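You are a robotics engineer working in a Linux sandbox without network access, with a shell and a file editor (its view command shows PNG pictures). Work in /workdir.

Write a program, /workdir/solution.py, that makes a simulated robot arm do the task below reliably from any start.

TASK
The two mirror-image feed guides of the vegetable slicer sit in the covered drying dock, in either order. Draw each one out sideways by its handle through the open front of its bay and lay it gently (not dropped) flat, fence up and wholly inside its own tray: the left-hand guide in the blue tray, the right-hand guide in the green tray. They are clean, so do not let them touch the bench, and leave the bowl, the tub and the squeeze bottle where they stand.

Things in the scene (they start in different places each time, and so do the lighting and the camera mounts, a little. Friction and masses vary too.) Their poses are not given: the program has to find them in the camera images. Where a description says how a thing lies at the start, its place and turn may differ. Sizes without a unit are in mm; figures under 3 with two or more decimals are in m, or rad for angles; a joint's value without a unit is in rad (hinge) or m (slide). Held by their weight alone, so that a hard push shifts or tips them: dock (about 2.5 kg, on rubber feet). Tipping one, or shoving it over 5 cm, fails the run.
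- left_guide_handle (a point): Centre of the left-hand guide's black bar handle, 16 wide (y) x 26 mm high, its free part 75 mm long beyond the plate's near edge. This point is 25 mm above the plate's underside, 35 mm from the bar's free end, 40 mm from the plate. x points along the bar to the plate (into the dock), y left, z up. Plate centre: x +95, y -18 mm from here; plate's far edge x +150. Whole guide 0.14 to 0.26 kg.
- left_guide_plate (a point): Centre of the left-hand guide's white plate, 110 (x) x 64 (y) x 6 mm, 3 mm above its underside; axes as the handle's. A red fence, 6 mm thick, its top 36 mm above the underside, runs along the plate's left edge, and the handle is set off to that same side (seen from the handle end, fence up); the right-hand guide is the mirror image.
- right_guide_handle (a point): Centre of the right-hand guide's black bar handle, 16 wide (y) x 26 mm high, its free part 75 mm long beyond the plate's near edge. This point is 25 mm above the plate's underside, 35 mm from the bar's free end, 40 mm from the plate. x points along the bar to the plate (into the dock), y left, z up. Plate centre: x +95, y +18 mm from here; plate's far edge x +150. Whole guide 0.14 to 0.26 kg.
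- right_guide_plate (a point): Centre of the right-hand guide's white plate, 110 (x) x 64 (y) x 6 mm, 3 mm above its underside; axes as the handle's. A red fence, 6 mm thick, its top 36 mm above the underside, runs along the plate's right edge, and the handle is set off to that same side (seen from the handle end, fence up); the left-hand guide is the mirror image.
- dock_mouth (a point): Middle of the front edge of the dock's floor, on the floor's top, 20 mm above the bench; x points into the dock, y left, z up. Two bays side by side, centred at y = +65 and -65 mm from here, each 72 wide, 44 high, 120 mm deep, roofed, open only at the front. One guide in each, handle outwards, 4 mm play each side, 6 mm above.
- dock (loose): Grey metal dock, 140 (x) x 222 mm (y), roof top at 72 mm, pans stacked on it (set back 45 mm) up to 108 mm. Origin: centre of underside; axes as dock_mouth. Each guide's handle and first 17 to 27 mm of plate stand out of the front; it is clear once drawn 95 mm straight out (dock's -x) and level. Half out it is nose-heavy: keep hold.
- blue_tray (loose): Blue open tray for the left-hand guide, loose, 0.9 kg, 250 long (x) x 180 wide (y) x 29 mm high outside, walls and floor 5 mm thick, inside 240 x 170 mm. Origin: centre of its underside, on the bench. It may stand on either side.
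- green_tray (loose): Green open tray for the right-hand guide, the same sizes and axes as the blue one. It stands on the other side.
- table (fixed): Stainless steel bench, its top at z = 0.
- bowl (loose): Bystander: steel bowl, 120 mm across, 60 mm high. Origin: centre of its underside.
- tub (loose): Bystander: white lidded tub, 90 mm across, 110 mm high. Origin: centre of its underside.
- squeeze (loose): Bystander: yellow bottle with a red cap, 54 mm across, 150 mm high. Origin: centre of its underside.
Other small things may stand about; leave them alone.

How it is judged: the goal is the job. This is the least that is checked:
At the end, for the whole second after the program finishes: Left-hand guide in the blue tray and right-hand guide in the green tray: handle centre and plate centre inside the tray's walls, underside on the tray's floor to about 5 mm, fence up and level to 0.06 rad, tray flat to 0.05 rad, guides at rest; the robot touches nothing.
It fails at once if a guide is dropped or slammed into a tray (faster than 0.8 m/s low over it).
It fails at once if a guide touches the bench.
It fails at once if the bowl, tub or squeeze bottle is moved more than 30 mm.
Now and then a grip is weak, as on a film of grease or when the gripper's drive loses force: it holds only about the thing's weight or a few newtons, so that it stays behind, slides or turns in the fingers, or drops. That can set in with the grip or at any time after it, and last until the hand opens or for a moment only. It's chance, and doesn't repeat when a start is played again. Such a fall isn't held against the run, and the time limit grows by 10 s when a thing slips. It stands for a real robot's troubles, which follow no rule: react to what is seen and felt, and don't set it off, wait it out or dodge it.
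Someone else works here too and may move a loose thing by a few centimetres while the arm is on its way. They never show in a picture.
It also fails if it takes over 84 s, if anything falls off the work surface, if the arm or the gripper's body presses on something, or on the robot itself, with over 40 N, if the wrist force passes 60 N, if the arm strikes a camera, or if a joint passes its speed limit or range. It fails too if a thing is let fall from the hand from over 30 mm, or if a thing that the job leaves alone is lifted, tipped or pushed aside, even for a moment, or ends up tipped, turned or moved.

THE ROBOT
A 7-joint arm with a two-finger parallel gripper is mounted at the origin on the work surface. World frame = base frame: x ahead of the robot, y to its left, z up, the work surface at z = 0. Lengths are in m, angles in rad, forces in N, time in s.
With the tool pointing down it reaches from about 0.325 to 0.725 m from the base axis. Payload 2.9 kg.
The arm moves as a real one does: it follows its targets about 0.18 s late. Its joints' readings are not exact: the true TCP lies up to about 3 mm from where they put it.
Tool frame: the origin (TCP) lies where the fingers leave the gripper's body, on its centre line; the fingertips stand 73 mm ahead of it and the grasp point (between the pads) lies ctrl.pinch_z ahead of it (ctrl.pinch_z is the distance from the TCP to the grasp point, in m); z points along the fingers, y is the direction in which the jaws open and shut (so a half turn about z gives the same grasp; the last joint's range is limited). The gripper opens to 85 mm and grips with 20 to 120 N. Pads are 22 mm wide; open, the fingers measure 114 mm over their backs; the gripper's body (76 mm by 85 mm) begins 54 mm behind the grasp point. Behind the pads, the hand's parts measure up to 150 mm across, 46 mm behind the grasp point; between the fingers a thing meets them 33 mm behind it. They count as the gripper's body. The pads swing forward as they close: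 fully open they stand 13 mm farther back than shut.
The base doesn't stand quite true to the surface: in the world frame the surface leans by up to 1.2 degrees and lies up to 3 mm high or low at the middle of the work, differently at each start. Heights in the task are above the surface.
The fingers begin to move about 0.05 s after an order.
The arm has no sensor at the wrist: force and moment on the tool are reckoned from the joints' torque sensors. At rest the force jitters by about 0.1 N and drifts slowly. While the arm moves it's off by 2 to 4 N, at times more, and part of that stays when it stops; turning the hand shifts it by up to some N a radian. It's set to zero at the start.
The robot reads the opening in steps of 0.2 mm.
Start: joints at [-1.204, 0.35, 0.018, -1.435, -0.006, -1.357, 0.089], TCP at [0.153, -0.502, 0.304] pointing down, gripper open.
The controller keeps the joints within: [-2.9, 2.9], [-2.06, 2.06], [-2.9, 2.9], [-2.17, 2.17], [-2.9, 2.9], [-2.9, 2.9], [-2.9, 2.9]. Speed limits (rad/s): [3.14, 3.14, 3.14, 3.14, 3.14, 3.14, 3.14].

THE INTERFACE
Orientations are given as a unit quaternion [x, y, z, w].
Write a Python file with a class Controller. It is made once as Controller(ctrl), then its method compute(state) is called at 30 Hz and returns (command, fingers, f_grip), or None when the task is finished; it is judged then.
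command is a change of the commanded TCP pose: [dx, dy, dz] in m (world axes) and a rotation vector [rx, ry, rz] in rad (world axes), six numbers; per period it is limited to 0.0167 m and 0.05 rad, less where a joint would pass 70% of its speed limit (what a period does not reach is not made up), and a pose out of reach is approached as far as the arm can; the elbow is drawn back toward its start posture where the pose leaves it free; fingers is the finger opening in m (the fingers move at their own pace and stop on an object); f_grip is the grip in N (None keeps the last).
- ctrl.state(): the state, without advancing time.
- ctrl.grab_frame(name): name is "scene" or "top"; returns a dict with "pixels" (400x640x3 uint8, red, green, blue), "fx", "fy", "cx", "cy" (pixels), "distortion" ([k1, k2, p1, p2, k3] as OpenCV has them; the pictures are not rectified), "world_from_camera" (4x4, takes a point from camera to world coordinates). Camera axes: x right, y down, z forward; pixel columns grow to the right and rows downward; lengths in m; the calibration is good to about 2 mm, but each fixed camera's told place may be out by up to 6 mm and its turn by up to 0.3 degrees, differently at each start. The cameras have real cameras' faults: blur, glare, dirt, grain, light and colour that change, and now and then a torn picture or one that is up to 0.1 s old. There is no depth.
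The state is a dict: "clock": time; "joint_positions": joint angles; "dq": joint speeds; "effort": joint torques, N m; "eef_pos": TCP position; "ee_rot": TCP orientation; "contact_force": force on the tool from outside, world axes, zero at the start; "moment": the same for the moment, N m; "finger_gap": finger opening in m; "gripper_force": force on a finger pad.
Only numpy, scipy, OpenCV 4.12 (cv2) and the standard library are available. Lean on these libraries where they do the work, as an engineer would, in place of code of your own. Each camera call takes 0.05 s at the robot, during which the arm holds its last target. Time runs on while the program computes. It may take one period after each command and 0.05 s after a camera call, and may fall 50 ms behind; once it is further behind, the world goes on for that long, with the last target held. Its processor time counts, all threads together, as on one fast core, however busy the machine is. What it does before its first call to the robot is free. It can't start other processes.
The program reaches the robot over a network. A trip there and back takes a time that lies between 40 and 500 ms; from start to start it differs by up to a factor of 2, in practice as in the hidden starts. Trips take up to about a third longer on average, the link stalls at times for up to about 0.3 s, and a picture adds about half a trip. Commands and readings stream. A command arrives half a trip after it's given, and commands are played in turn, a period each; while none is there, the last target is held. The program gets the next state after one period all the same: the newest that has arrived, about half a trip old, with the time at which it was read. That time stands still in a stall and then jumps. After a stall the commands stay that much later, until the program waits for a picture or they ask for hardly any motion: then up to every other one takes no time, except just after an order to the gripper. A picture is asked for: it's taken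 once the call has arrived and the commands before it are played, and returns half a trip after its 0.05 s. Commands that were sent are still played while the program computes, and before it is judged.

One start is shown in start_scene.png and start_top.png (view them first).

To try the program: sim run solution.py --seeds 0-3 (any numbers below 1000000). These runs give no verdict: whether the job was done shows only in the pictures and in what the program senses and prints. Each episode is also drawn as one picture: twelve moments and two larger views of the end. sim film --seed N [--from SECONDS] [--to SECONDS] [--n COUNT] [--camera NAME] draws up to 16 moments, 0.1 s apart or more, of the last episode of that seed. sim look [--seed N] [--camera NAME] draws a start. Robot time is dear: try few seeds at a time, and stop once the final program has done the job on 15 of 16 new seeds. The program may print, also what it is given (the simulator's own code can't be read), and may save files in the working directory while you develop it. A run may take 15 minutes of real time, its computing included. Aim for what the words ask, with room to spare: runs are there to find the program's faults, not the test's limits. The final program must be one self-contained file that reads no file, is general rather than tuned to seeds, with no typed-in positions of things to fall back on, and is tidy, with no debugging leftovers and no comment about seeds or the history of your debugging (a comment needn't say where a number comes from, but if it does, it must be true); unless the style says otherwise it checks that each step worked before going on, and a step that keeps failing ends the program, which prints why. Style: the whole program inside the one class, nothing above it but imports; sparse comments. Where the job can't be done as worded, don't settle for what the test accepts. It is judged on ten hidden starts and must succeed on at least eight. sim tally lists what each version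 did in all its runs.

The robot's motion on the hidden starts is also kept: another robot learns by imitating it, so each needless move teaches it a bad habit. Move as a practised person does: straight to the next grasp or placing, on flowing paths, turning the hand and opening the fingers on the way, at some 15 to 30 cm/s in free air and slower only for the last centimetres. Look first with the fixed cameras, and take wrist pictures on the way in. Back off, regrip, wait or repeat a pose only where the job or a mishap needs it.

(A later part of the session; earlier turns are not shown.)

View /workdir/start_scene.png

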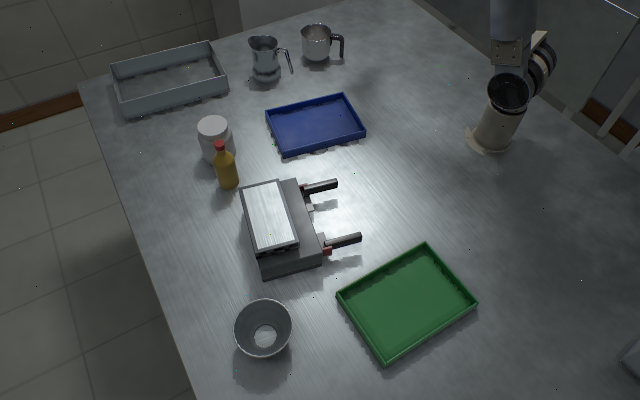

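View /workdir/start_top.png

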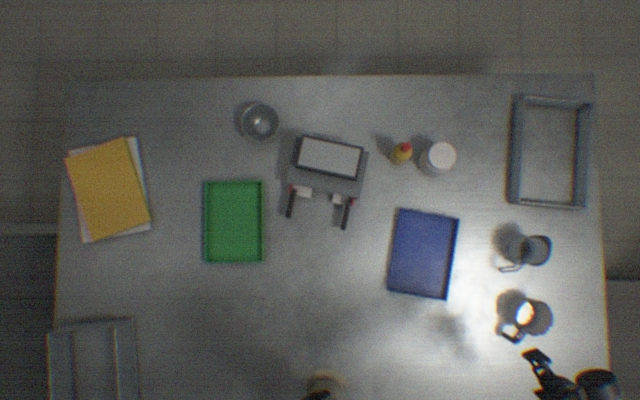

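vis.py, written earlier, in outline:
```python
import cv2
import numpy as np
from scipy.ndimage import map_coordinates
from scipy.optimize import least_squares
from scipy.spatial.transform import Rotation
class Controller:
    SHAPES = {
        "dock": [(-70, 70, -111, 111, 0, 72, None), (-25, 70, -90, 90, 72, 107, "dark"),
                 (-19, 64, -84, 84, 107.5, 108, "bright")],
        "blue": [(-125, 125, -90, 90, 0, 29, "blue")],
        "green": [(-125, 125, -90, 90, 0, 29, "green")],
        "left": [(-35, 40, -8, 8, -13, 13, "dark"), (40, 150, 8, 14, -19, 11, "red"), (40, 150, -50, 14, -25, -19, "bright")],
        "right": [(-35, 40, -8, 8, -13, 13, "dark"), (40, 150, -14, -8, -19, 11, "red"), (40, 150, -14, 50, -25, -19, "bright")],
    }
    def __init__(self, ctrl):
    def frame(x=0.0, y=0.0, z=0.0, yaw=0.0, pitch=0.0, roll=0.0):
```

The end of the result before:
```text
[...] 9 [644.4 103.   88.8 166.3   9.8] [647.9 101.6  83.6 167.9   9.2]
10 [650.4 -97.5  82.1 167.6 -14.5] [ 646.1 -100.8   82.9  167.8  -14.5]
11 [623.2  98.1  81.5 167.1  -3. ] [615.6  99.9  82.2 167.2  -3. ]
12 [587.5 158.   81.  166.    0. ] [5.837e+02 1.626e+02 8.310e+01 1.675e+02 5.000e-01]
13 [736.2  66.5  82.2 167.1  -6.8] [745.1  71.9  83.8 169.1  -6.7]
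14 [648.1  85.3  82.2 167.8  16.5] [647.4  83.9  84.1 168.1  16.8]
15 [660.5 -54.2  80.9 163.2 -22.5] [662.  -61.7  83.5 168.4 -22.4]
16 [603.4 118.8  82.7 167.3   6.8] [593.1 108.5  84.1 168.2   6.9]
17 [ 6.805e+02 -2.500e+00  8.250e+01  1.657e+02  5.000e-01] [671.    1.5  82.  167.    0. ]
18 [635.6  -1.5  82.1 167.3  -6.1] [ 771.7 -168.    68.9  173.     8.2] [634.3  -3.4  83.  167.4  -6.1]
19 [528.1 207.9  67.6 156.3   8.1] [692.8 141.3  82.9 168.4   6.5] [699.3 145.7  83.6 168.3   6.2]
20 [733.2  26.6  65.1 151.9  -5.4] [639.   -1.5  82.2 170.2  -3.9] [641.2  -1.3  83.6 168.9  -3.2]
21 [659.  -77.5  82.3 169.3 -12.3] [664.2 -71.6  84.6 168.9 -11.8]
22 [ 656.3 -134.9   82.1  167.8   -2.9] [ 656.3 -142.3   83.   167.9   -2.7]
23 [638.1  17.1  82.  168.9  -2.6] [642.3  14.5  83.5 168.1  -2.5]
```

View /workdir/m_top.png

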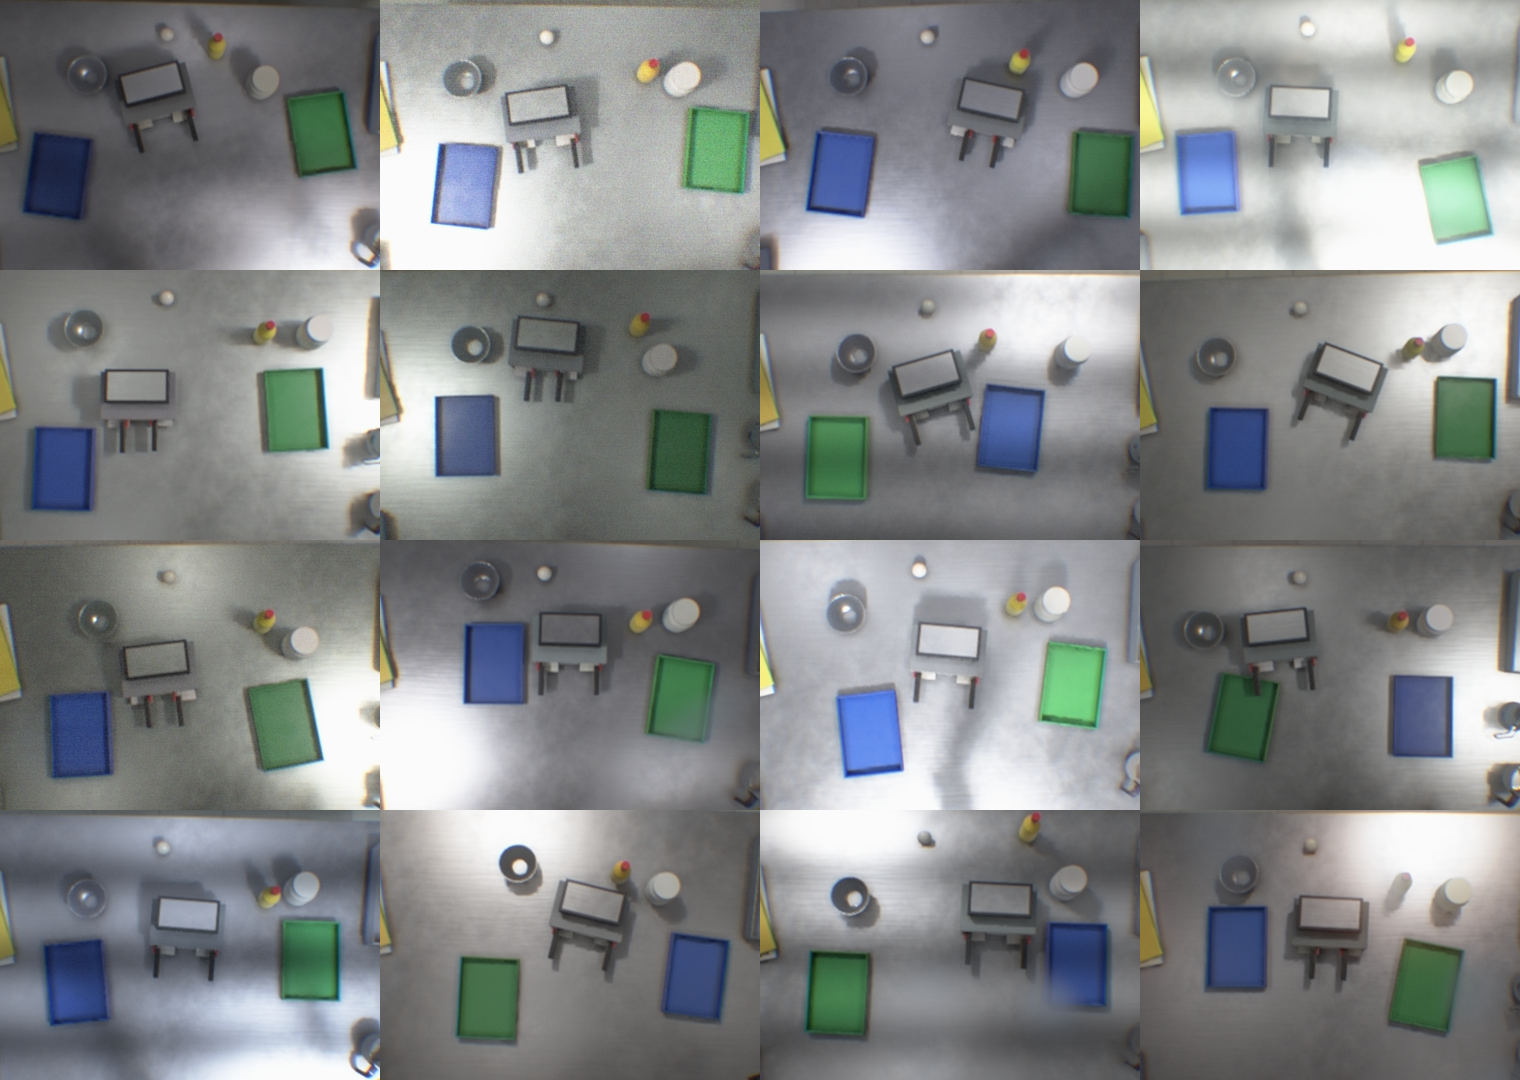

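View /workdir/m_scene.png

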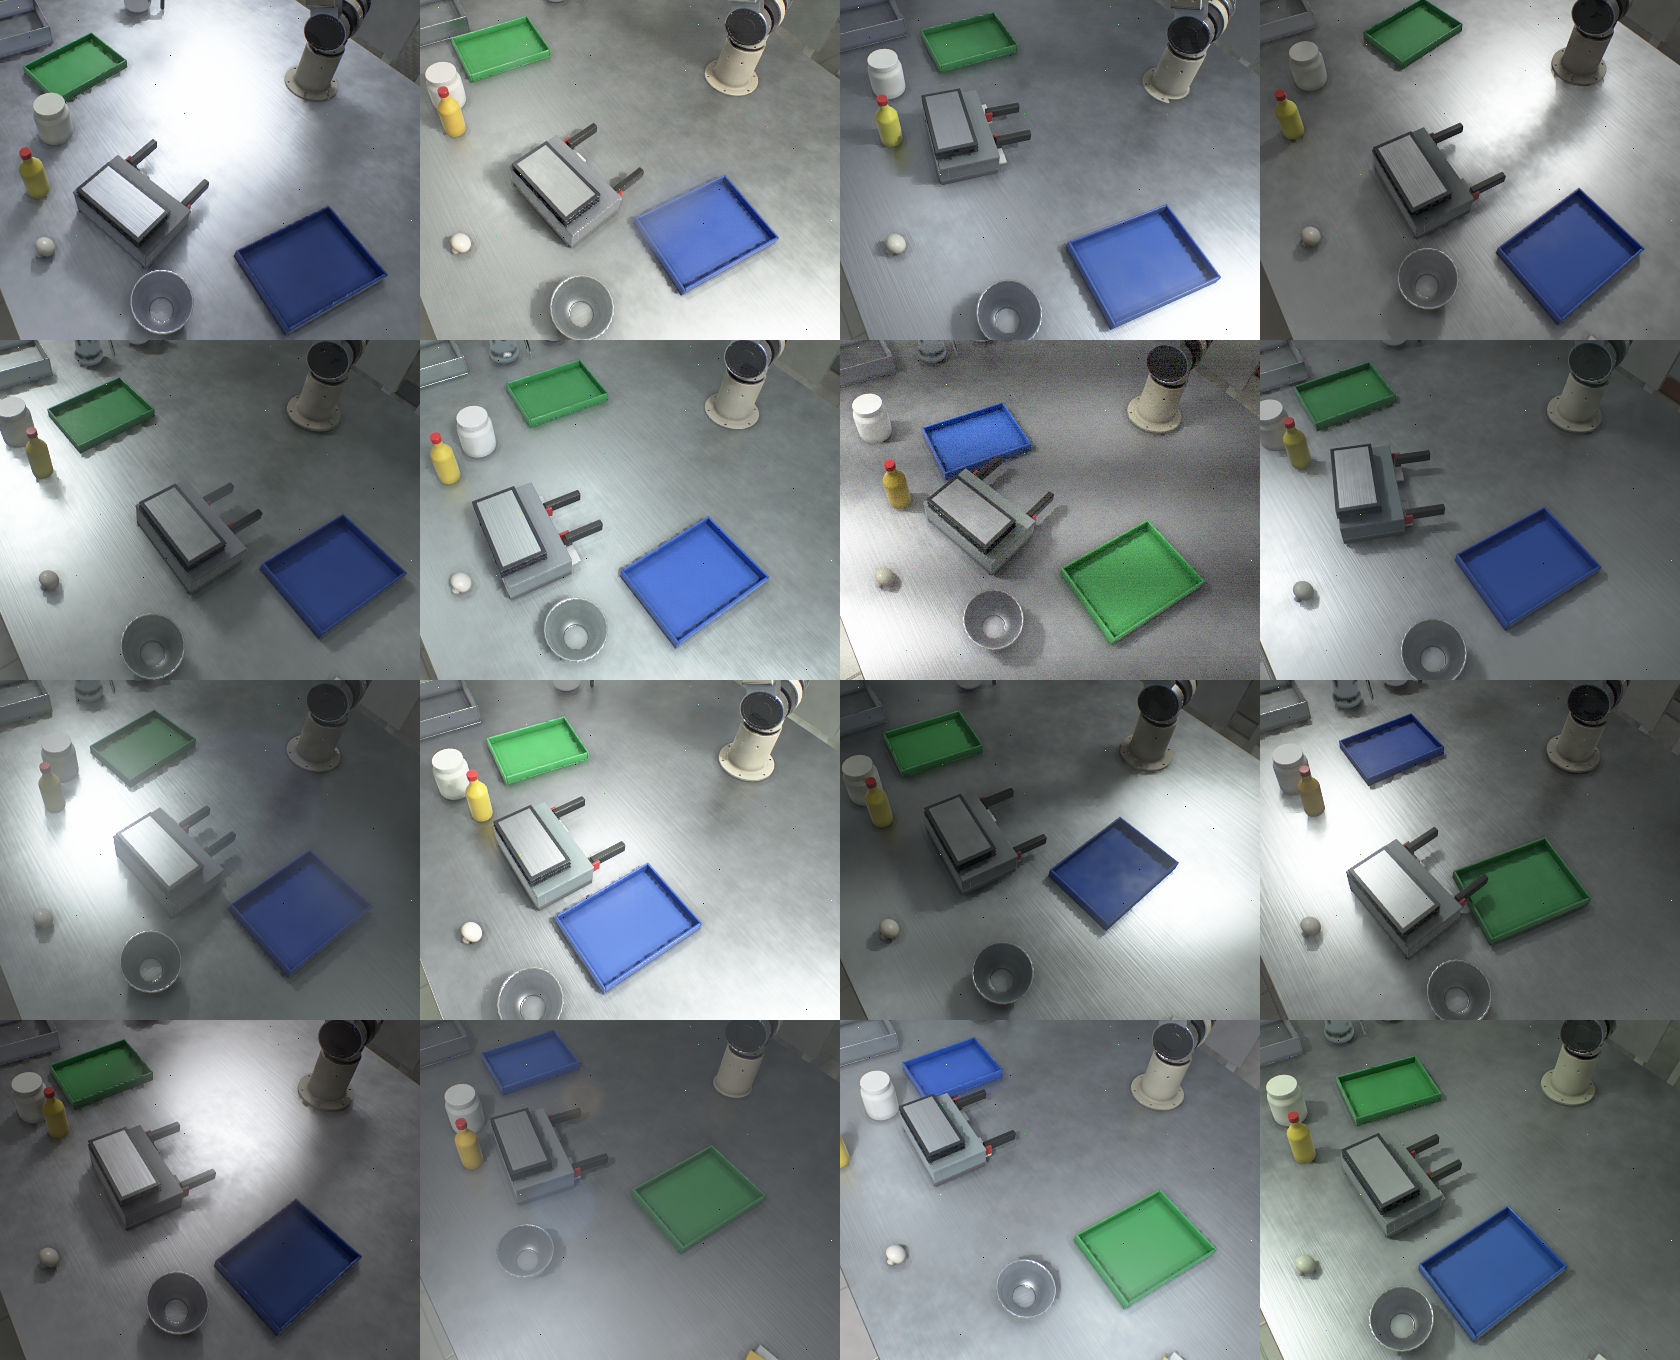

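```bash
cd /workdir; cat > vis.py <<'E'
import cv2
import numpy as np
from scipy.ndimage import convolve1d, map_coordinates
from scipy.optimize import least_squares
from scipy.spatial.transform import Rotation


class Controller:
    # Boxes in mm (x0, x1, y0, y1, z0, z1) and the image feature that marks each.
    SHAPES = {
        "dock": [((-70, 70, -111, 111, 0, 72), None), ((-25, 70, -90, 90, 72, 107), "dark"),
                 ((-19, 64, -84, 84, 107.9, 108), "bright")],
        "blue": [((-125, 125, -90, 90, 0, 29), "blue")],
        "green": [((-125, 125, -90, 90, 0, 29), "green")],
        "left": [((-35, 60, -8, 8, -13, 13), "dark"), ((40, 150, 8, 14, -19, 11), "red"),
                 ((40, 150, -50, 14, -25, -19), "bright")],
        "right": [((-35, 60, -8, 8, -13, 13), "dark"), ((40, 150, -14, -8, -19, 11), "red"),
                  ((40, 150, -14, 50, -25, -19), "bright")],
        "hand": [((-13, 13, -35, 35, -19, 35), None), ((-40, 40, -60, 60, 35, 400), None)],
    }
    TRAY_OF = {"left": "blue", "right": "green"}
    FENCE_SIDE = {"left": 1, "right": -1}

    def __init__(self, ctrl):
        cv2.setNumThreads(1)
        self.ctrl=ctrl; self.poses={}; self.bench=np.eye(4); self.camera_poses={}; self.views={}

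    @staticmethod
    def frame(x=0.0, y=0.0, z=0.0, yaw=0.0, pitch=0.0, roll=0.0):
        matrix = np.eye(4)
        matrix[:3, :3] = Rotation.from_euler("ZYX", [yaw, pitch, roll]).as_matrix()
        matrix[:3, 3] = x, y, z
        return matrix

    @staticmethod
    def coords(matrix):
        return np.r_[matrix[:3, 3], Rotation.from_matrix(matrix[:3, :3]).as_euler("ZYX")]

    @staticmethod
    def apply(matrix, points):
        return points @ matrix[:3, :3].T + matrix[:3, 3]

    # ---- vision ----

    def look(self, *cameras):
        self.views = {}
        for camera in cameras:
            self.add_view(camera)

    def add_view(self, camera):
        view = dict(self.ctrl.grab_frame(camera))
        rgb = cv2.GaussianBlur(view["pixels"].astype(np.float32), (0, 0), 0.7) + 8
        sample = rgb[::8, ::8].reshape(-1, 3)
        r, g, b = cv2.split(rgb / np.median(sample / sample.mean(1, keepdims=True), axis=0))
        grey = (r + g + b) / 3
        dark = -np.log(grey)
        view.update(dark=dark, bright=-dark, red=(r - np.maximum(g, b)) / grey,
                    green=(g - np.maximum(r, b)) / grey, blue=(b - np.maximum(r, g)) / grey)
        self.camera_poses.setdefault(camera, np.array(view["world_from_camera"]))
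        self.views[camera] = view

    def project(self, camera, pose, points):
        view = self.views[camera]
        p = self.apply(np.linalg.inv(self.camera_poses[camera]) @ pose, points)
        x, y = p[:, 0] / p[:, 2], p[:, 1] / p[:, 2]
        k1, k2, p1, p2, k3 = view["distortion"]
        r = np.minimum(x * x + y * y, 1.2)
        k = 1 + r * (k1 + r * (k2 + r * k3)) + 2 * (p1 * y + p2 * x)
        return np.column_stack([(x * k + p2 * r) * view["fx"] + view["cx"],
                                (y * k + p1 * r) * view["fy"] + view["cy"]])

    def plan_view(self, feature, plane, half, cell):
        """Evidence for a feature on a plane, averaged over the views; columns run along its x."""
        total = 0
        to_plane = plane @ np.array([[cell, 0, -half * cell], [0, cell, -half * cell], [0, 0, 0], [0, 0, 1]])
        for camera, view in self.views.items():
            image = view[feature]
            if feature == "dark":
                image = cv2.morphologyEx(image, cv2.MORPH_TOPHAT, np.ones((15, 15), np.uint8))
            lens = np.array([[view["fx"], 0, view["cx"]], [0, view["fy"], view["cy"]], [0, 0, 1]])
            rays = (np.linalg.inv(self.camera_poses[camera]) @ to_plane)[:3]
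            maps = cv2.initUndistortRectifyMap(lens, np.array(view["distortion"]), np.linalg.inv(rays), np.eye(3),
                                               (2 * half + 1, 2 * half + 1), cv2.CV_32FC1)
            total = total + cv2.remap(np.tanh(np.maximum(image, 0) / 0.4), *maps, cv2.INTER_LINEAR)
        return total / len(self.views)

    def search(self, layers, centre, radius, yaws, cell):
        """Best level pose for layers of (feature, height, weighted rectangles in mm)."""
        reach = int(0.18 / cell)
        half = int(radius / cell) + reach
        x, y = np.meshgrid(*[np.arange(-reach, reach + 1) * cell * 1000] * 2)
        pairs = []
        for feature, height, rectangles in layers:
            template = np.zeros(x.shape, np.float32)
            for x0, x1, y0, y1, weight in rectangles:
                inside = (x >= x0) & (x <= x1) & (y >= y0) & (y <= y1)
                template[inside] += weight / inside.sum()
            pairs.append((self.plan_view(feature, self.frame(*centre, height), half, cell), template))
        best = (-np.inf, None)
        for yaw in yaws:
            turn = cv2.getRotationMatrix2D((reach, reach), -np.degrees(yaw), 1)
            scores = sum(cv2.matchTemplate(image, cv2.warpAffine(template, turn, x.shape), cv2.TM_CCORR)
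                         for image, template in pairs)
            _, score, _, place = cv2.minMaxLoc(scores)
            if score > best[0]:
                best = (score, self.frame(*(centre + (np.array(place) + reach - half) * cell), 0, yaw))
        return best

    def search_body(self, name, centre, radius, yaws):
        if name == "dock":
            rim = [(-26, -18, -90, 90, 0.3), (63, 71, -90, 90, 0.3), (-25, 70, -91, -83, 0.2), (-25, 70, 83, 91, 0.2),
                   (-13, 58, -78, 78, -1)]
            layers, cell = [("dark", 0.108, rim)], 0.004
        else:
            layers, cell = [(name, 0.02, [(-125, 125, -90, 90, 2), (-140, 140, -105, 105, -1.3)])], 0.006
        score, self.poses[name] = self.search(layers, centre, radius, yaws, cell)
        return score

    def hidden(self, eye, points):
        result = np.zeros(len(points), bool)
        for name, pose in self.poses.items():
            if name in self.TRAY_OF.values():
                continue
            inverse = np.linalg.inv(pose)
            start = self.apply(inverse, points)
            ray = self.apply(inverse, eye) - start + 1e-9
            for box, _ in self.SHAPES[name]:
                hits = (np.reshape(box, (3, 2)) / 1000 - start[:, :, None]) / ray[:, :, None]
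                result |= hits.max(2).min(1) > np.maximum(hits.min(2).max(1), 0) + 0.001
        return result

    def outline(self, box, eye):
        """Points on a box's silhouette, their edge directions and the box's centre."""
        bounds = np.reshape(box, (3, 2)) / 1000
        facing = np.column_stack([eye < bounds[:, 0], eye > bounds[:, 1]])
        points, directions = [], []
        for axis, i, j in np.ndindex(3, 2, 2):
            a, b = (axis + 1) % 3, (axis + 2) % 3
            length = bounds[axis, 1] - bounds[axis, 0]
            if facing[a, i] != facing[b, j] and length > 0.01:
                edge = np.empty((min(int(length / 0.004), 18), 3))
                edge[:, axis] = np.linspace(bounds[axis, 0] + 0.003, bounds[axis, 1] - 0.003, len(edge))
                edge[:, a], edge[:, b] = bounds[a, i], bounds[b, j]
                points.append(edge)
                directions.append(np.tile(np.eye(3)[axis], (len(edge), 1)))
        return np.vstack(points), np.vstack(directions), bounds.mean(1)

    def match_edges(self, name, camera, span):
        """Rows of model point, image normal, edge position along that normal, and weight."""
        pose, eye = self.poses[name], self.camera_poses[camera][:3, 3]
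        steps = np.arange(-span - 1, span + 1.01, 0.25)
        rows = []
        for box, feature in self.SHAPES[name]:
            if feature is None:
                continue
            points, directions, centre = self.outline(box, self.apply(np.linalg.inv(pose), eye))
            pixels = self.project(camera, pose, points)
            normals = (self.project(camera, pose, points + 0.001 * directions) - pixels)[:, ::-1] * [1, -1]
            outward = np.sum(normals * (pixels - self.project(camera, pose, centre[None])), axis=1)
            normals /= np.copysign(np.linalg.norm(normals, axis=1) + 1e-9, outward)[:, None]
            line = pixels[:, None] + steps[:, None] * normals[:, None]
            image = self.views[camera][feature]
            profile = map_coordinates(image, [line[..., 1], line[..., 0]], order=1, mode="nearest")
            drop = profile[:, :-8] - profile[:, 8:]
            peak = np.argmax(drop * np.exp(-0.25 * (steps[4:-4] / span) ** 2), axis=1)
            weight = np.clip((drop[np.arange(len(peak)), peak] - 0.02) / 0.12, 0, 1)
            position = np.sum(pixels * normals, axis=1) + steps[4:-4][peak]
            visible = np.all((pixels > 3) & (pixels < np.array(image.shape[::-1]) - 4), axis=1)
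            visible &= ~self.hidden(eye, self.apply(pose, points))
            rows.append(np.column_stack([points, normals, position, weight])[visible])
        return np.vstack(rows)

    def misfit(self, camera, pose, edges):
        return np.sum(self.project(camera, pose, edges[:, :3]) * edges[:, 3:5], axis=1) - edges[:, 5]

    def support(self, name):
        """Share of a body's visible outline that the pictures confirm."""
        good = []
        for camera in self.views:
            edges = self.match_edges(name, camera, 4)
            good.extend((abs(self.misfit(camera, self.poses[name], edges)) < 1.3) & (edges[:, 6] > 0.2))
        return sum(good) / max(len(good), 20)

    def fit(self, model, sigmas, spans=(5, 3, 2)):
        """Fit model(parameters) -> (body poses, corrections per camera) to edges, under a Gaussian prior."""
        def residuals(values):
            poses, shifts = model(values * sigmas)
            errors = np.concatenate([
                np.sqrt(edges[:, 6]) * self.misfit(camera, shifts.get(camera, np.eye(4)) @ poses[name], edges)
                for (name, camera), edges in matches.items()])
            return np.r_[errors, values * 0.5]

        values = np.zeros(len(sigmas))
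        poses = model(values)[0]
        for span in spans:
            self.poses.update(poses)
            matches = {(name, camera): self.match_edges(name, camera, span) for name in poses for camera in self.views}
            values = least_squares(residuals, values, loss="cauchy", f_scale=span / 3, max_nfev=7, ftol=3e-3).x
            poses = model(values * sigmas)[0]
        self.poses.update(poses)
        return values * sigmas

    def fit_body(self, name, sigmas=(0.02, 0.02, 0, 0.1), spans=(5, 3, 2)):
        start = self.poses[name]
        self.fit(lambda p: ({name: start @ self.frame(*p)}, {}), np.array(sigmas), spans)
        return self.support(name)

    def align_cameras(self):
        """Share out the two cameras' disagreement between their mounts and the bench's lean."""
        names = ["dock", "blue", "green"]
        starts = [self.poses[name] for name in names]
        middle = self.frame(*np.mean(starts, axis=0)[:2, 3])
        sigmas = np.r_[[0.05, 0.05, 0.2] * 3, 0.002, 0.01, 0.01, ([0.003] * 3 + [0.0025] * 3) * 2]

        def unpack(p):
            bench = middle @ self.frame(z=p[9], pitch=p[10], roll=p[11]) @ np.linalg.inv(middle)
            return bench, {camera: np.linalg.inv(bench) @ view["world_from_camera"] @ self.frame(*error)
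                           for (camera, view), error in zip(self.views.items(), p[12:].reshape(2, 6))}

        def model(p):
            self.bench, self.camera_poses = unpack(p)
            return {name: start @ self.frame(x, y, 0, yaw) for name, start, (x, y, yaw) in zip(names, starts, p[:9].reshape(3, 3))}, {}

        return self.fit(model, sigmas, (6, 3, 2))

    def bay_pose(self, guide, bay):
        return self.poses["dock"] @ self.frame(-0.132, 0.065 * bay + 0.018 * self.FENCE_SIDE[guide], 0.045)

    def survey(self):
        self.look("scene", "top")
        sc=[]
        sc.append(self.search_body("dock", np.array([0.55, 0]), 0.35, np.arange(-0.9, 0.91, 0.05)))
        for tray in self.TRAY_OF.values():
            sc.append(self.search_body(tray, np.array([0.45, 0]), 0.55, np.arange(-1.56, 1.57, 0.06)))
        p=self.align_cameras()
        options = []
        for bay in (1, -1):
            self.poses.update(left=self.bay_pose("left", bay), right=self.bay_pose("right", -bay))
            score = [self.fit_body(guide, (0.004, 0.002, 0, 0.01), (3, 2)) for guide in self.TRAY_OF]
            options.append((sum(score), bay, dict(self.poses),score))
        _,bay,self.poses,_=max(options)
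        return sc,p,bay,[o[3] for o in options]
E
cat > t2.py <<'E'
import pickle,cv2,numpy as np,time
from vis import Controller as C
np.set_printoptions(precision=2,suppress=True,linewidth=220)
class F:
    def __init__(s,i): s.f=pickle.load(open(f'data/s{i}.pkl','rb'))
    def grab_frame(s,n): return s.f[n=='top']
acc={}
for i in range(24):
    c=C(F(i)); t=time.process_time(); sc,p,bay,o=c.survey(); t=time.process_time()-t
    rel=[c.coords(np.linalg.inv(c.bay_pose(g,b))@c.poses[g])[[0,1,3]]*1000 for g,b in(('left',bay),('right',-bay))]
    print(i,'%.2f'%t,np.array(sc),np.array([c.support(n) for n in('dock','blue','green')]),bay,np.ravel(o),np.ravel(rel).round(1),(p[9:]*1000).round().astype(int))
    for cam in c.views:
      for z in (.108,.072,.058):
        X,Y=np.meshgrid(np.arange(-.2,.1,.0005),np.arange(-.125,.125,.0005))
        uv=c.project(cam,c.poses['dock'],np.c_[X.ravel(),Y.ravel(),0*X.ravel()+z]).reshape(*X.shape,2).astype('f4')
        if bay==1: acc.setdefault((cam,z),[]).append(cv2.remap(c.views[cam]['pixels'][...,::-1].copy(),uv,None,cv2.INTER_CUBIC))
rows=[]
for cam in('scene','top'):
    r=[]
    for z,bs in((.108,[(-25,70,-90,90),(-19,64,-84,84)]),(.072,[(-70,70,-111,111)]),(.058,[(-167,-72,75,91),(-167,-72,-91,-75)])):
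        im=np.clip(np.mean(acc[cam,z],0)*1.4,0,255).astype('u1')
        for b in bs: cv2.rectangle(im,(400+2*b[0],250+2*b[2]),(400+2*b[1],250+2*b[3]),(0,255,255))
        r.append(im)
    rows.append(np.hstack(r))
cv2.imwrite('o.png',np.vstack(rows))
E
OMP_NUM_THREADS=1 python3 t2.py
```

View /workdir/o.png

```text
0 0.33 [0.6  0.67 0.7 ] [0.97 0.99 0.98] -1 [0.14 0.26 0.94 0.82] [ -2.   -0.3 -10.3  -0.1   0.4  17.7] [-12 -20  41   0  -9   0  -2  -2 -20  -1   0   0   4   1  -1]
1 0.34 [0.43 0.77 0.67] [0.96 0.92 0.78] -1 [0.1  0.2  0.98 0.91] [-2.7  1.7 -3.6 -4.9  2.2 14.7] [-17   6  -3  71   0   0   2   0   0   1   0  -1  -1 -21 -51]
2 0.33 [0.73 0.79 0.73] [0.98 0.95 0.91] -1 [0.23 0.2  0.89 0.93] [-4.8 -0.5 -6.2 -1.4  0.7 24.9] [-11 -20  19   0   3  -4  -1  -8   0   3   1  -3   2   0  -1]
3 0.32 [0.67 0.79 0.77] [0.95 0.94 0.88] -1 [0.18 0.18 0.95 0.89] [ 0.4 -0.7 10.7 -4.3  1.2 16.2] [ -9 -22  13   0   0  -6  -1  -1   2   2   1   0   2   0   0]
4 0.33 [0.63 0.71 0.69] [0.88 0.99 0.96] -1 [0.2  0.11 0.99 0.91] [ 1.  -0.   1.7 -2.   1.  23.6] [ -1   6  -4  22  -2   0   2  -1   0  -1  -2 -22   0  -1 -21]
5 0.35 [0.64 0.77 0.67] [0.96 0.94 0.73] 1 [0.93 0.88 0.08 0.2 ] [-6.4  2.2 -5.6 -7.7 -0.3  9.9] [ -2  -9   8   1   1  -9  10   1   0   4   0 -15  -1   1   0]
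6 0.33 [0.63 0.66 0.74] [0.99 0.97 0.87] 1 [0.91 0.87 0.15 0.19] [ 0.8  1.1 -1.9 -2.  -2.3 20.5] [-18 -21  33   1 -12   0   0  -8 -26  -1 -13   0   1   0  -2]
7 0.30 [0.76 0.82 0.74] [0.94 0.96 0.99] -1 [0.22 0.24 0.9  0.79] [ 2.8  0.5 16.  -1.9  2.2 11.5] [-1  2  3 -1 17 -2 -1 -1 18  1  2 -6  1  0  0]
8 0.33 [0.55 0.78 0.73] [0.93 0.95 0.77] 1 [0.88 0.88 0.15 0.13] [ 0.6  1.7  2.3 -5.4 -1.1  7.6] [-20 -17  14   2  -4   0  -1  -1 -14  -1  -3   0   6   1  -1]
9 0.30 [0.66 0.66 0.7 ] [0.92 0.94 0.97] 1 [0.9  0.91 0.11 0.27] [-0.5  2.7  1.4 -7.8 -0.1 13.7] [-14   5  -5   9   0  -6   3   0   0   2  -1   0  -1   1 -19]
10 0.33 [0.55 0.74 0.74] [0.92 0.96 0.8 ] -1 [0.12 0.13 0.89 0.96] [ -3.8  -1.  -12.7  -2.8   0.3   4.2] [ -6  -3  18   2  -1   0   0  -2  -2   0  -2 -10   4   2  -2]
11 0.32 [0.47 0.77 0.51] [0.88 0.97 0.92] 1 [0.6  0.65 0.13 0.08] [ -3.3   1.5  -3.1  -1.7  -0.9 -12.8] [-15 -33   6   1  -1   0   0  -1   0 -26  -2 -23   1  30  -1]
12 0.31 [0.62 0.82 0.59] [0.94 1.   0.9 ] -1 [0.27 0.07 0.73 0.8 ] [ 0.4 -1.7  3.2 -3.9 -0.1 20.3] [-15 -21  13  -3   1  -1 -16   1   0   0   4 -16  -1  13   0]
13 0.35 [0.61 0.69 0.64] [0.94 0.99 0.9 ] -1 [0.16 0.21 0.88 0.88] [-0.1  1.2 -9.6 -7.   2.3  4.2] [-13   0   8  -1  -3   0  -2  -1   0  -5 -49   0   2  20 -53]
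14 0.32 [0.7  0.79 0.79] [0.87 0.96 0.98] 1 [0.94 0.83 0.19 0.13] [ 1.2  1.6  0.3 -0.1 -1.8 24.5] [ -8 -11   1   0   2  -8  -1  -1   2   4   1  -2   5  -1   0]
15 0.35 [0.64 0.82 0.64] [0.82 0.89 0.78] 1 [0.91 0.8  0.14 0.08] [ -0.6   2.3 -12.6  -2.6  -1.1  14.1] [-19 -17  27   0   1  -2  -1  -1  -1   2   0   0   6   2  -5]
16 0.31 [0.38 0.73 0.37] [0.85 0.99 0.62] -1 [0.21 0.09 0.81 0.84] [-7.9  0.4 -5.  -1.2  0.8 18.5] [-18  -7   4   1  -2   4  -1  -2  -4  -2  -3  -2   5   1  -1]
17 0.31 [0.57 0.76 0.71] [0.96 0.9  0.99] 1 [0.86 0.89 0.11 0.18] [-4.4  2.7  0.7 -1.6 -1.2 29.8] [-10 -41  -4  23   2  -1  17 -15   0   4   0  -2   0   0  -1]
18 0.31 [0.64 0.74 0.77] [0.93 1.   0.89] 1 [0.91 0.92 0.1  0.15] [  2.1   2.1 -17.8  -3.3  -2.4  21.5] [-16 -27  15   5   1   1   0  -2  -1   2  -2  -4   4   1  -8]
19 0.31 [0.61 0.68 0.69] [0.88 1.   0.93] 1 [0.66 0.88 0.31 0.21] [-4.6  1.8  0.4 -3.8 -0.4 24.8] [-10 -15  16  18   0   1   1   0   0   0  -2  -9  -1   0 -24]
20 0.32 [0.43 0.75 0.71] [0.86 0.93 0.9 ] 1 [0.8  0.85 0.22 0.11] [-3.4  2.4  0.8 -1.5 -1.8 10.5] [-17 -33   2   0   1   0   0  -1  -6   0   0  -2  16   1  -4]
21 0.32 [0.62 0.7  0.62] [0.88 1.   0.76] 1 [0.86 0.9  0.2  0.24] [ 0.3  2.2  5.3  3.9 -0.8 -1.7] [-4 11 -6  1 -1 -2  1 -1  0 12 -1 -1  0  0 -8]
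22 0.32 [0.69 0.78 0.74] [0.91 0.92 0.87] 1 [0.89 0.85 0.24 0.18] [-1.8  1.   6.7 -5.6 -0.3 19.2] [-11   6 -11   0   2  -5   2  -1   0   3   1  -1   0  -1  -2]
23 0.33 [0.68 0.8  0.72] [0.83 0.99 0.88] -1 [0.28 0.23 0.91 0.97] [ 1.7  3.2 -2.   1.9  3.9 -0.4] [ -1  -3  -9  -1   1 -18  -2  -1   0  34   1  -3   2 -30   0]
```

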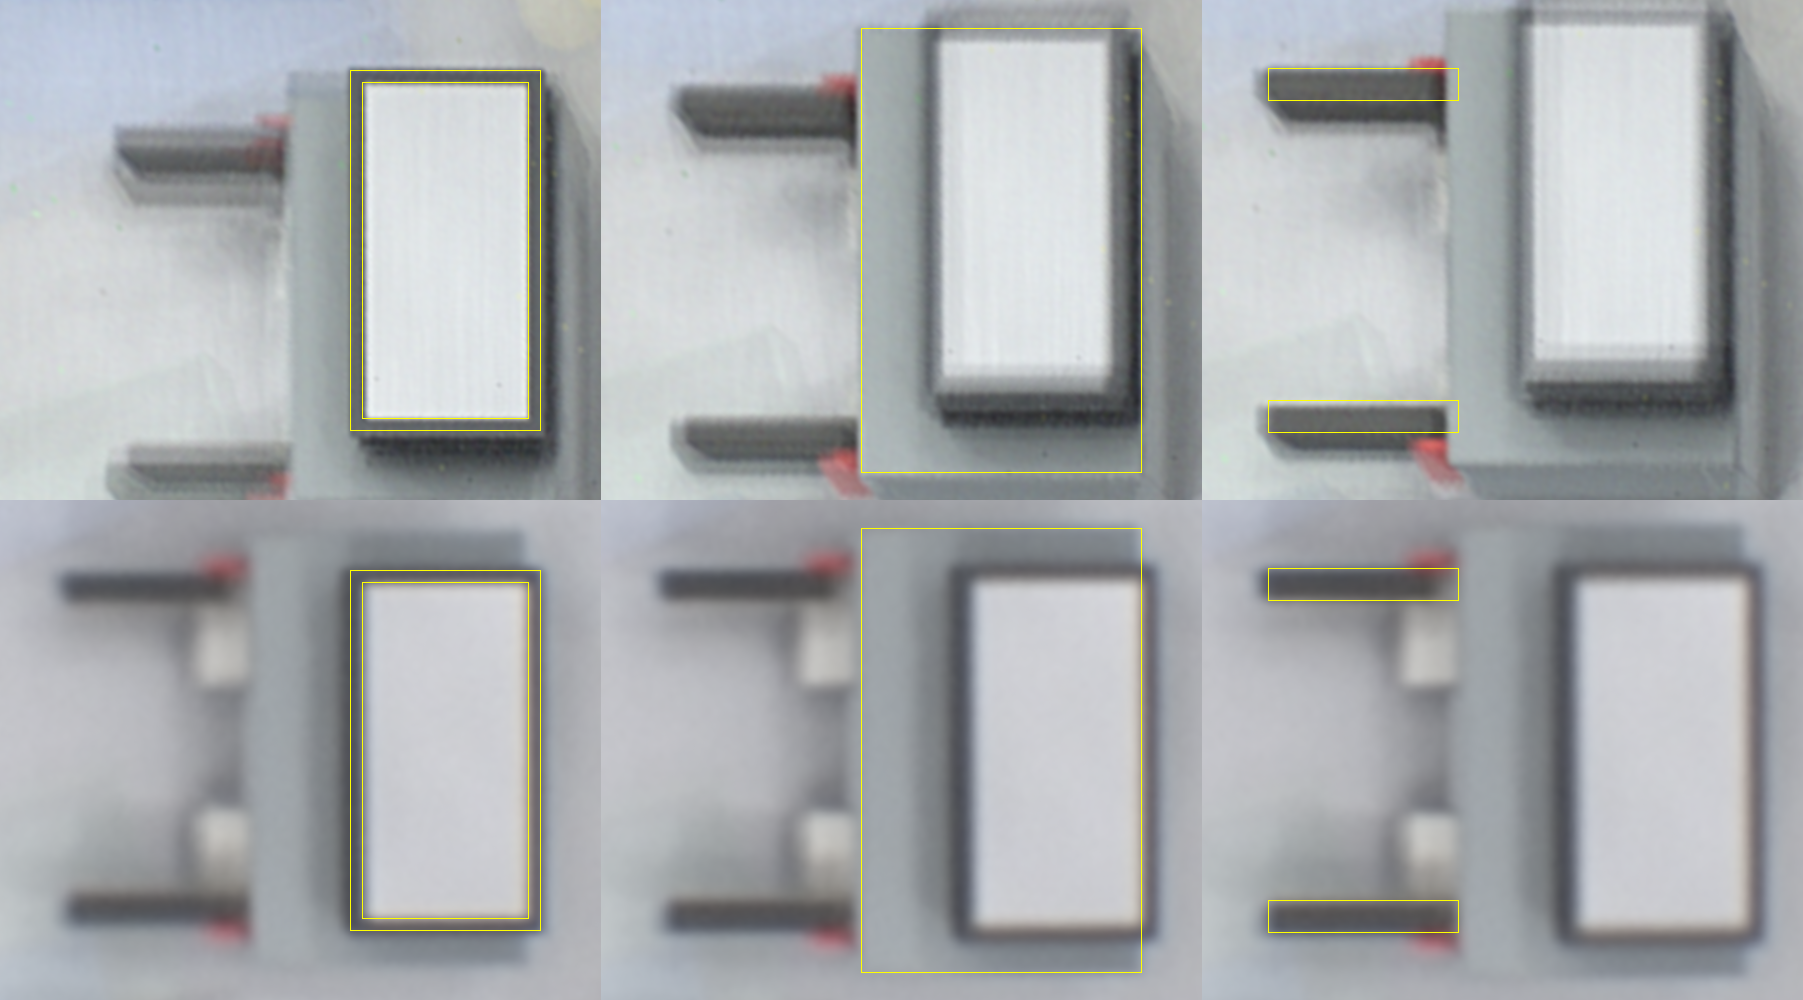

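```bash
cd /workdir; python3 - <<'E'
s=open('vis.py').read()
a=s.index('    def fit(self'); b=s.index('    def fit_body')
s=s[:a]+'''    def fit(self, arrange, sigmas, spans):
        """Fit to image edges under a Gaussian prior; arrange(values) poses some bodies and names them."""
        def residuals(values):
            arrange(values * sigmas)
            errors = [np.sqrt(edges[:, 6]) * np.tanh(self.misfit(camera, self.poses[name], edges) / scale) * scale
                      for (name, camera), edges in matches.items()]
            return np.concatenate(errors + [1.5 * values])

        values = np.zeros(len(sigmas))
        for span in spans:
            scale = span / 2
            matches = {(name, camera): self.match_edges(name, camera, span)
                       for name in arrange(values * sigmas) for camera in self.views}
            values = least_squares(residuals, values, max_nfev=8, ftol=1e-3).x
        arrange(values * sigmas)
        return values*sigmas

'''+s[b:]
s=s.replace('''        self.fit(lambda p: ({name: start @ self.frame(*p)}, {}), np.array(sigmas), spans)
''','''
        def arrange(values):
            self.poses[name] = start @ self.frame(*values)
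            return [name]

        self.fit(arrange, np.array(sigmas), spans)
''')
s=s.replace('''            return {name: start @ self.frame(x, y, 0, yaw) for name, start, (x, y, yaw) in zip(names, starts, p[:9].reshape(3, 3))}, {}
''','''            for name, start, (x, y, yaw) in zip(names, starts, p[:9].reshape(3, 3)):
                self.poses[name] = start @ self.frame(x, y, 0, yaw)
            return names
''')
s=s.replace('''        dark = -np.log(grey)
        view.update(dark=dark, bright=-dark, red=(r - np.maximum(g, b)) / grey,
                    green=(g - np.maximum(r, b)) / grey, blue=(b - np.maximum(r, g)) / grey)''','''        level = cv2.blur(grey, (25, 25))
        view.update(dark=-grey / level, bright=grey / level, red=(r - np.maximum(g, b)) / level,
                    green=(g - np.maximum(r, b)) / grey, blue=(b - np.maximum(r, g)) / grey)''')
open('vis.py','w').write(s)
s=open('t2.py').read()
s=s.replace("acc={}","acc={};res={}")
s=s.replace("    for cam in c.views:\n","""    for cam in c.views:
      for n in c.poses:
        e=c.match_edges(n,cam,2); m=c.misfit(cam,c.poses[n],e)
        for row,r in zip(e,m):
          for bi,(box,f) in enumerate(c.SHAPES[n]):
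            k=np.argwhere(abs(np.reshape(box,(3,2))/1000-row[:3,None])<1e-9)
            if len(k)==2 and f and row[6]>.3: res.setdefault((n,f,' '.join('xyz'[a]+'-+'[b] for a,b in k),cam),[]).append(-r)
""")
s+="\nfor k in sorted(res):\n  if len(res[k])>40: print(k,len(res[k]),'%.2f %.2f'%(np.median(res[k]),np.std(res[k])))\n"
open('t2.py','w').write(s)
E
OMP_NUM_THREADS=1 python3 t2.py
```

```text
0 0.31 [0.57 0.67 0.7 ] [0.99 0.99 0.83] -1 [0.14 0.12 0.91 0.8 ] [-1.6  0.5  1.6  0.5  1.   3.2] [-2 -7 18  0  1 -3  0 -1  0  2  1 -2  0  2 -2]
1 0.32 [0.38 0.77 0.67] [0.96 0.94 0.76] -1 [0.11 0.07 0.93 0.94] [-1.2  0.5 -0.9 -3.1  0.6  4. ] [-4  6  2  2 -1 -4  0  1  0  3 -2 -4  0  2  1]
2 0.31 [0.65 0.79 0.73] [0.96 0.95 0.89] -1 [0.16 0.17 0.94 0.97] [-4.  -0.1 -0.7 -0.5  0.6  2.7] [ -3 -15  17  -2   0  -5  -1  -2   2   1   3  -3   2   0  -2]
3 0.30 [0.62 0.79 0.77] [0.96 0.88 0.88] -1 [0.23 0.14 0.94 0.88] [ 1.5 -0.1  1.1 -3.2  1.1  3. ] [ -3 -17  10   0  -3  -6  -1   0   3   1   1  -1   1   1  -1]
4 0.32 [0.57 0.71 0.69] [0.93 0.92 0.76] -1 [0.15 0.09 0.95 0.92] [ 1.6  0.3  1.2 -1.2  0.6  3.8] [-1  3 -5  0  3  1  1  0 -2  1  0 -5 -1  0 -1]
5 0.29 [0.6  0.77 0.67] [0.99 0.94 0.72] 1 [0.92 0.9  0.08 0.18] [-5.1  1.4  0.3 -5.9  0.3  0.7] [-2 -2 14  1  0 -3  1  2  0  2  0 -3 -2  2  0]
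6 0.33 [0.59 0.66 0.74] [0.98 0.93 0.74] 1 [0.98 0.93 0.11 0.18] [ 1.7  1.6  1.  -1.  -0.5  1.1] [-2  2  9  1  1 -2  0 -1  0  2  0 -3  1  1 -1]
7 0.28 [0.7  0.82 0.74] [0.93 0.92 0.99] -1 [0.2  0.22 0.9  0.81] [ 2.8  1.1  2.7 -1.9  1.7  2.6] [ -1 -10  14  -1   1  -1  -1  -1   2   1   1  -1   1  -1  -1]
8 0.32 [0.5  0.78 0.73] [0.94 0.93 0.74] 1 [0.93 0.86 0.13 0.12] [ 1.1  1.4  2.5 -3.7 -0.  -0.7] [-4 -6 -3  2 -2 -5 -1  0  2  2 -1 -3  2  1  0]
9 0.34 [0.6  0.66 0.7 ] [0.98 0.86 0.97] 1 [0.91 0.93 0.14 0.27] [ 0.6  1.   2.6 -7.  -0.5  2. ] [-3 -2  2 -2  0 -5  1 -1  0  2  3 -4  0  1 -3]
10 0.32 [0.49 0.74 0.74] [0.95 0.96 0.77] -1 [0.09 0.09 0.9  0.97] [-2.9 -0.4 -1.9 -1.7  0.7  0.4] [-2 -3 12  0  0  0  0 -1  1  0 -1 -4  1  0  0]
11 0.32 [0.45 0.77 0.51] [0.93 0.99 0.65] 1 [0.79 0.77 0.06 0.1 ] [-3.5  1.2  0.   1.5  1.5  0.6] [ -4 -20  -6   2  -1  -5   0   2   2   3  -1  -4   0   0   0]
12 0.34 [0.58 0.82 0.59] [0.93 0.99 0.66] -1 [0.31 0.08 0.75 0.87] [ 3.   0.1 -0.1 -1.8  0.6  2.1] [ -4 -23  -5   1   0  -6  -1   1   2   4   1  -4   1   2  -1]
13 0.31 [0.54 0.69 0.64] [0.91 0.97 0.74] -1 [0.06 0.22 0.88 0.9 ] [ 1.3  0.6  1.9 -5.6  1.1  1.6] [-3 -2  6 -1  1 -6  0 -1 -1  3  3 -3  0  3 -3]
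14 0.28 [0.65 0.79 0.79] [0.89 0.93 0.98] 1 [0.93 0.83 0.2  0.17] [ 1.4  1.4  0.7  0.3 -0.7  2.2] [ -3 -12   0   0  -2  -6  -2   0   2   2   1  -2   1   1  -1]
15 0.35 [0.61 0.82 0.64] [0.81 0.88 0.74] 1 [0.93 0.83 0.06 0.11] [-0.2  1.1 -0.6 -2.3 -0.2  1.2] [ -4 -17  18  -1  -2  -6  -1  -1   4   1   2  -3   1   1  -1]
16 0.33 [0.33 0.73 0.37] [0.93 1.   0.48] -1 [0.24 0.14 0.8  0.86] [-5.3  1.  -0.7 -0.2  0.7  2.2] [-3 -1 -8  1 -3 -2 -1  0  2 -1 -2 -4  1 -1  1]
17 0.31 [0.53 0.76 0.71] [0.95 0.87 0.99] 1 [0.86 0.9  0.08 0.24] [-3.7  2.   0.6 -0.3  0.   3.4] [ -2 -12   9   3   0  -2   0   1   2   3  -2  -3   0   1   1]
18 0.29 [0.6  0.74 0.77] [0.96 0.97 0.88] 1 [0.99 0.95 0.07 0.18] [ 3.   1.1 -0.6 -1.9 -0.5  1.7] [ -3 -19   9   0  -1  -4   0  -1   2   1   1  -4   1   0  -1]
19 0.30 [0.57 0.68 0.69] [0.91 1.   0.85] 1 [0.69 0.86 0.25 0.27] [-3.2  1.3  2.1 -2.2  0.2  1.7] [ -4 -12  13  -1   1  -4   0  -1   0   2   2  -6   0   2  -3]
20 0.31 [0.48 0.75 0.71] [0.88 0.92 0.65] 1 [0.84 0.91 0.11 0.11] [-2.1  2.2  2.1 -0.3  0.2  0.1] [ -3 -22 -13   0   0  -4  -3  -1   2   1   1  -3   3   0  -1]
21 0.32 [0.53 0.7  0.62] [0.88 0.99 0.73] 1 [0.85 0.85 0.14 0.12] [ 0.6  1.3  1.4  3.3 -1.1 -0.1] [-1  6  0  0  2 -3  0  0 -2  2  2 -1  0  3 -2]
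22 0.28 [0.62 0.78 0.74] [0.94 0.92 0.87] 1 [0.92 0.85 0.07 0.14] [-1.3  0.4  4.  -5.4 -0.2  0.9] [-3  1 -6 -1 -2 -5  0  0  1  0  1 -2 -1  1 -1]
23 0.29 [0.65 0.8  0.72] [0.83 0.92 0.88] -1 [0.29 0.2  0.9  0.93] [1.  1.6 1.8 1.6 1.6 0.2] [ -2 -11  -4  -1   0  -5  -1  -1   2   2   2  -1   1   0  -2]
('blue', 'blue', 'x+ y+', 'top') 63 -0.75 0.35
('blue', 'blue', 'x+ y-', 'scene') 168 -0.50 0.36
('blue', 'blue', 'x+ y-', 'top') 105 -0.50 0.40
('blue', 'blue', 'x+ z+', 'top') 396 -0.25 0.39
('blue', 'blue', 'x+ z-', 'scene') 413 0.00 0.52
('blue', 'blue', 'x- y+', 'scene') 147 0.00 0.48
('blue', 'blue', 'x- y+', 'top') 56 -0.75 0.29
('blue', 'blue', 'x- y-', 'top') 105 -0.50 0.33
('blue', 'blue', 'x- z+', 'scene') 432 0.00 0.28
('blue', 'blue', 'x- z+', 'top') 391 -0.25 0.29
('blue', 'blue', 'y+ z+', 'scene') 44 0.00 0.21
('blue', 'blue', 'y+ z+', 'top') 306 -0.50 0.39
('blue', 'blue', 'y+ z-', 'scene') 365 -0.25 0.59
('blue', 'blue', 'y+ z-', 'top') 123 0.00 0.42
('blue', 'blue', 'y- z+', 'scene') 432 -0.25 0.34
('blue', 'blue', 'y- z+', 'top') 126 -0.25 0.35
('blue', 'blue', 'y- z-', 'top') 306 -0.25 0.39
('dock', 'bright', 'x+ z+', 'top') 432 -0.50 0.29
('dock', 'bright', 'x+ z-', 'scene') 396 -0.25 0.20
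('dock', 'bright', 'x- z+', 'scene') 432 -0.75 0.19
('dock', 'bright', 'x- z-', 'top') 432 -0.25 0.26
('dock', 'bright', 'y+ z+', 'top') 414 -0.12 0.27
('dock', 'bright', 'y+ z-', 'scene') 432 0.00 0.20
('dock', 'bright', 'y- z+', 'scene') 432 -0.50 0.22
('dock', 'bright', 'y- z+', 'top') 306 -0.25 0.24
('dock', 'bright', 'y- z-', 'top') 126 -0.50 0.31
('dock', 'dark', 'x+ y-', 'scene') 175 0.50 0.59
('dock', 'dark', 'x+ y-', 'top') 48 0.00 0.22
('dock', 'dark', 'x+ z+', 'top') 429 0.50 0.31
('dock', 'dark', 'x+ z-', 'scene') 388 0.00 0.38
('dock', 'dark', 'x- y+', 'scene') 192 0.00 0.33
('dock', 'dark', 'x- y+', 'top') 184 0.25 0.32
('dock', 'dark', 'x- y-', 'top') 144 0.25 0.34
('dock', 'dark', 'x- z+', 'scene') 411 0.25 0.39
('dock', 'dark', 'x- z-', 'top') 432 0.50 0.50
('dock', 'dark', 'y+ z+', 'top') 375 1.00 0.49
('dock', 'dark', 'y+ z-', 'scene') 422 -0.50 0.72
('dock', 'dark', 'y- z+', 'scene') 431 0.25 0.25
('dock', 'dark', 'y- z+', 'top') 280 0.75 0.44
('dock', 'dark', 'y- z-', 'top') 105 0.50 0.65
('green', 'green', 'x+ y+', 'top') 118 -0.50 0.55
('green', 'green', 'x+ y-', 'scene') 163 -0.25 0.52
('green', 'green', 'x+ z+', 'top') 364 -0.25 0.43
('green', 'green', 'x+ z-', 'scene') 399 -0.25 0.64
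('green', 'green', 'x+ z-', 'top') 54 -0.25 0.48
('green', 'green', 'x- y+', 'scene') 158 -0.25 0.40
('green', 'green', 'x- y+', 'top') 105 -0.50 0.57
('green', 'green', 'x- y-', 'top') 49 -0.50 0.48
('green', 'green', 'x- z+', 'scene') 431 0.00 0.33
('green', 'green', 'x- z+', 'top') 390 -0.75 0.68
('green', 'green', 'y+ z+', 'top') 114 -1.75 0.89
('green', 'green', 'y+ z-', 'scene') 391 -0.25 0.45
('green', 'green', 'y+ z-', 'top') 305 -0.25 0.34
('green', 'green', 'y- z+', 'scene') 420 -0.25 0.37
('green', 'green', 'y- z+', 'top') 249 -1.75 0.86
('green', 'green', 'y- z-', 'top') 126 -0.25 0.37
('left', 'bright', 'x- y+', 'scene') 150 0.00 0.45
('left', 'bright', 'x- y+', 'top') 133 0.25 0.38
('left', 'bright', 'x- z+', 'scene') 62 0.25 0.66
('left', 'bright', 'x- z-', 'top') 221 0.50 0.35
('left', 'bright', 'y- z-', 'top') 52 0.00 0.28
('left', 'dark', 'x+ y-', 'top') 78 0.00 1.18
('left', 'dark', 'x+ z+', 'top') 84 0.00 1.04
('left', 'dark', 'x- y+', 'scene') 144 -0.25 0.31
('left', 'dark', 'x- y+', 'top') 60 -0.50 0.27
('left', 'dark', 'x- y-', 'top') 84 -0.50 0.37
('left', 'dark', 'x- z+', 'scene') 95 0.00 0.31
('left', 'dark', 'x- z+', 'top') 60 0.00 0.26
('left', 'dark', 'y+ z+', 'top') 332 0.00 0.47
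('left', 'dark', 'y+ z-', 'scene') 317 -0.75 0.43
('left', 'dark', 'y+ z-', 'top') 70 0.00 0.29
('left', 'dark', 'y- z+', 'scene') 412 -0.50 0.37
('left', 'dark', 'y- z+', 'top') 122 0.00 0.56
('left', 'dark', 'y- z-', 'top') 293 -0.50 0.66
('left', 'red', 'x- y+', 'scene') 150 0.00 0.45
('left', 'red', 'x- y+', 'top') 133 0.25 0.38
('left', 'red', 'x- z-', 'scene') 62 0.25 0.66
('left', 'red', 'y+ z+', 'top') 67 0.50 0.26
('left', 'red', 'y- z+', 'scene') 63 0.00 0.31
('right', 'bright', 'x- y-', 'top') 91 0.00 0.30
('right', 'bright', 'x- z+', 'scene') 213 0.25 0.82
('right', 'bright', 'x- z-', 'top') 223 0.50 0.39
('right', 'bright', 'y+ z+', 'top') 56 0.00 0.44
('right', 'bright', 'y- z+', 'top') 43 0.25 0.29
('right', 'dark', 'x+ y+', 'top') 48 -0.38 1.48
('right', 'dark', 'x+ z+', 'top') 92 0.12 1.23
('right', 'dark', 'x- y+', 'scene') 143 -0.25 0.44
('right', 'dark', 'x- y+', 'top') 84 -0.25 0.23
('right', 'dark', 'x- y-', 'top') 60 -0.25 0.24
('right', 'dark', 'x- z+', 'scene') 96 0.00 0.39
('right', 'dark', 'x- z+', 'top') 60 0.00 0.27
('right', 'dark', 'y+ z+', 'top') 263 0.00 0.37
('right', 'dark', 'y+ z-', 'scene') 376 -0.50 0.57
('right', 'dark', 'y+ z-', 'top') 161 -0.25 0.56
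('right', 'dark', 'y- z+', 'scene') 418 -0.50 0.55
('right', 'dark', 'y- z+', 'top') 193 -0.25 0.43
('right', 'dark', 'y- z-', 'top') 174 -0.50 0.54
('right', 'red', 'x- y+', 'top') 77 0.50 0.32
('right', 'red', 'x- y-', 'top') 91 0.00 0.30
('right', 'red', 'x- z-', 'scene') 213 0.25 0.82
('right', 'red', 'y+ z+', 'top') 46 0.75 0.24
('right', 'red', 'y- z+', 'scene') 69 0.00 0.25
('right', 'red', 'y- z+', 'top') 50 0.50 0.30
('right', 'red', 'y- z-', 'top') 43 0.25 0.29
```

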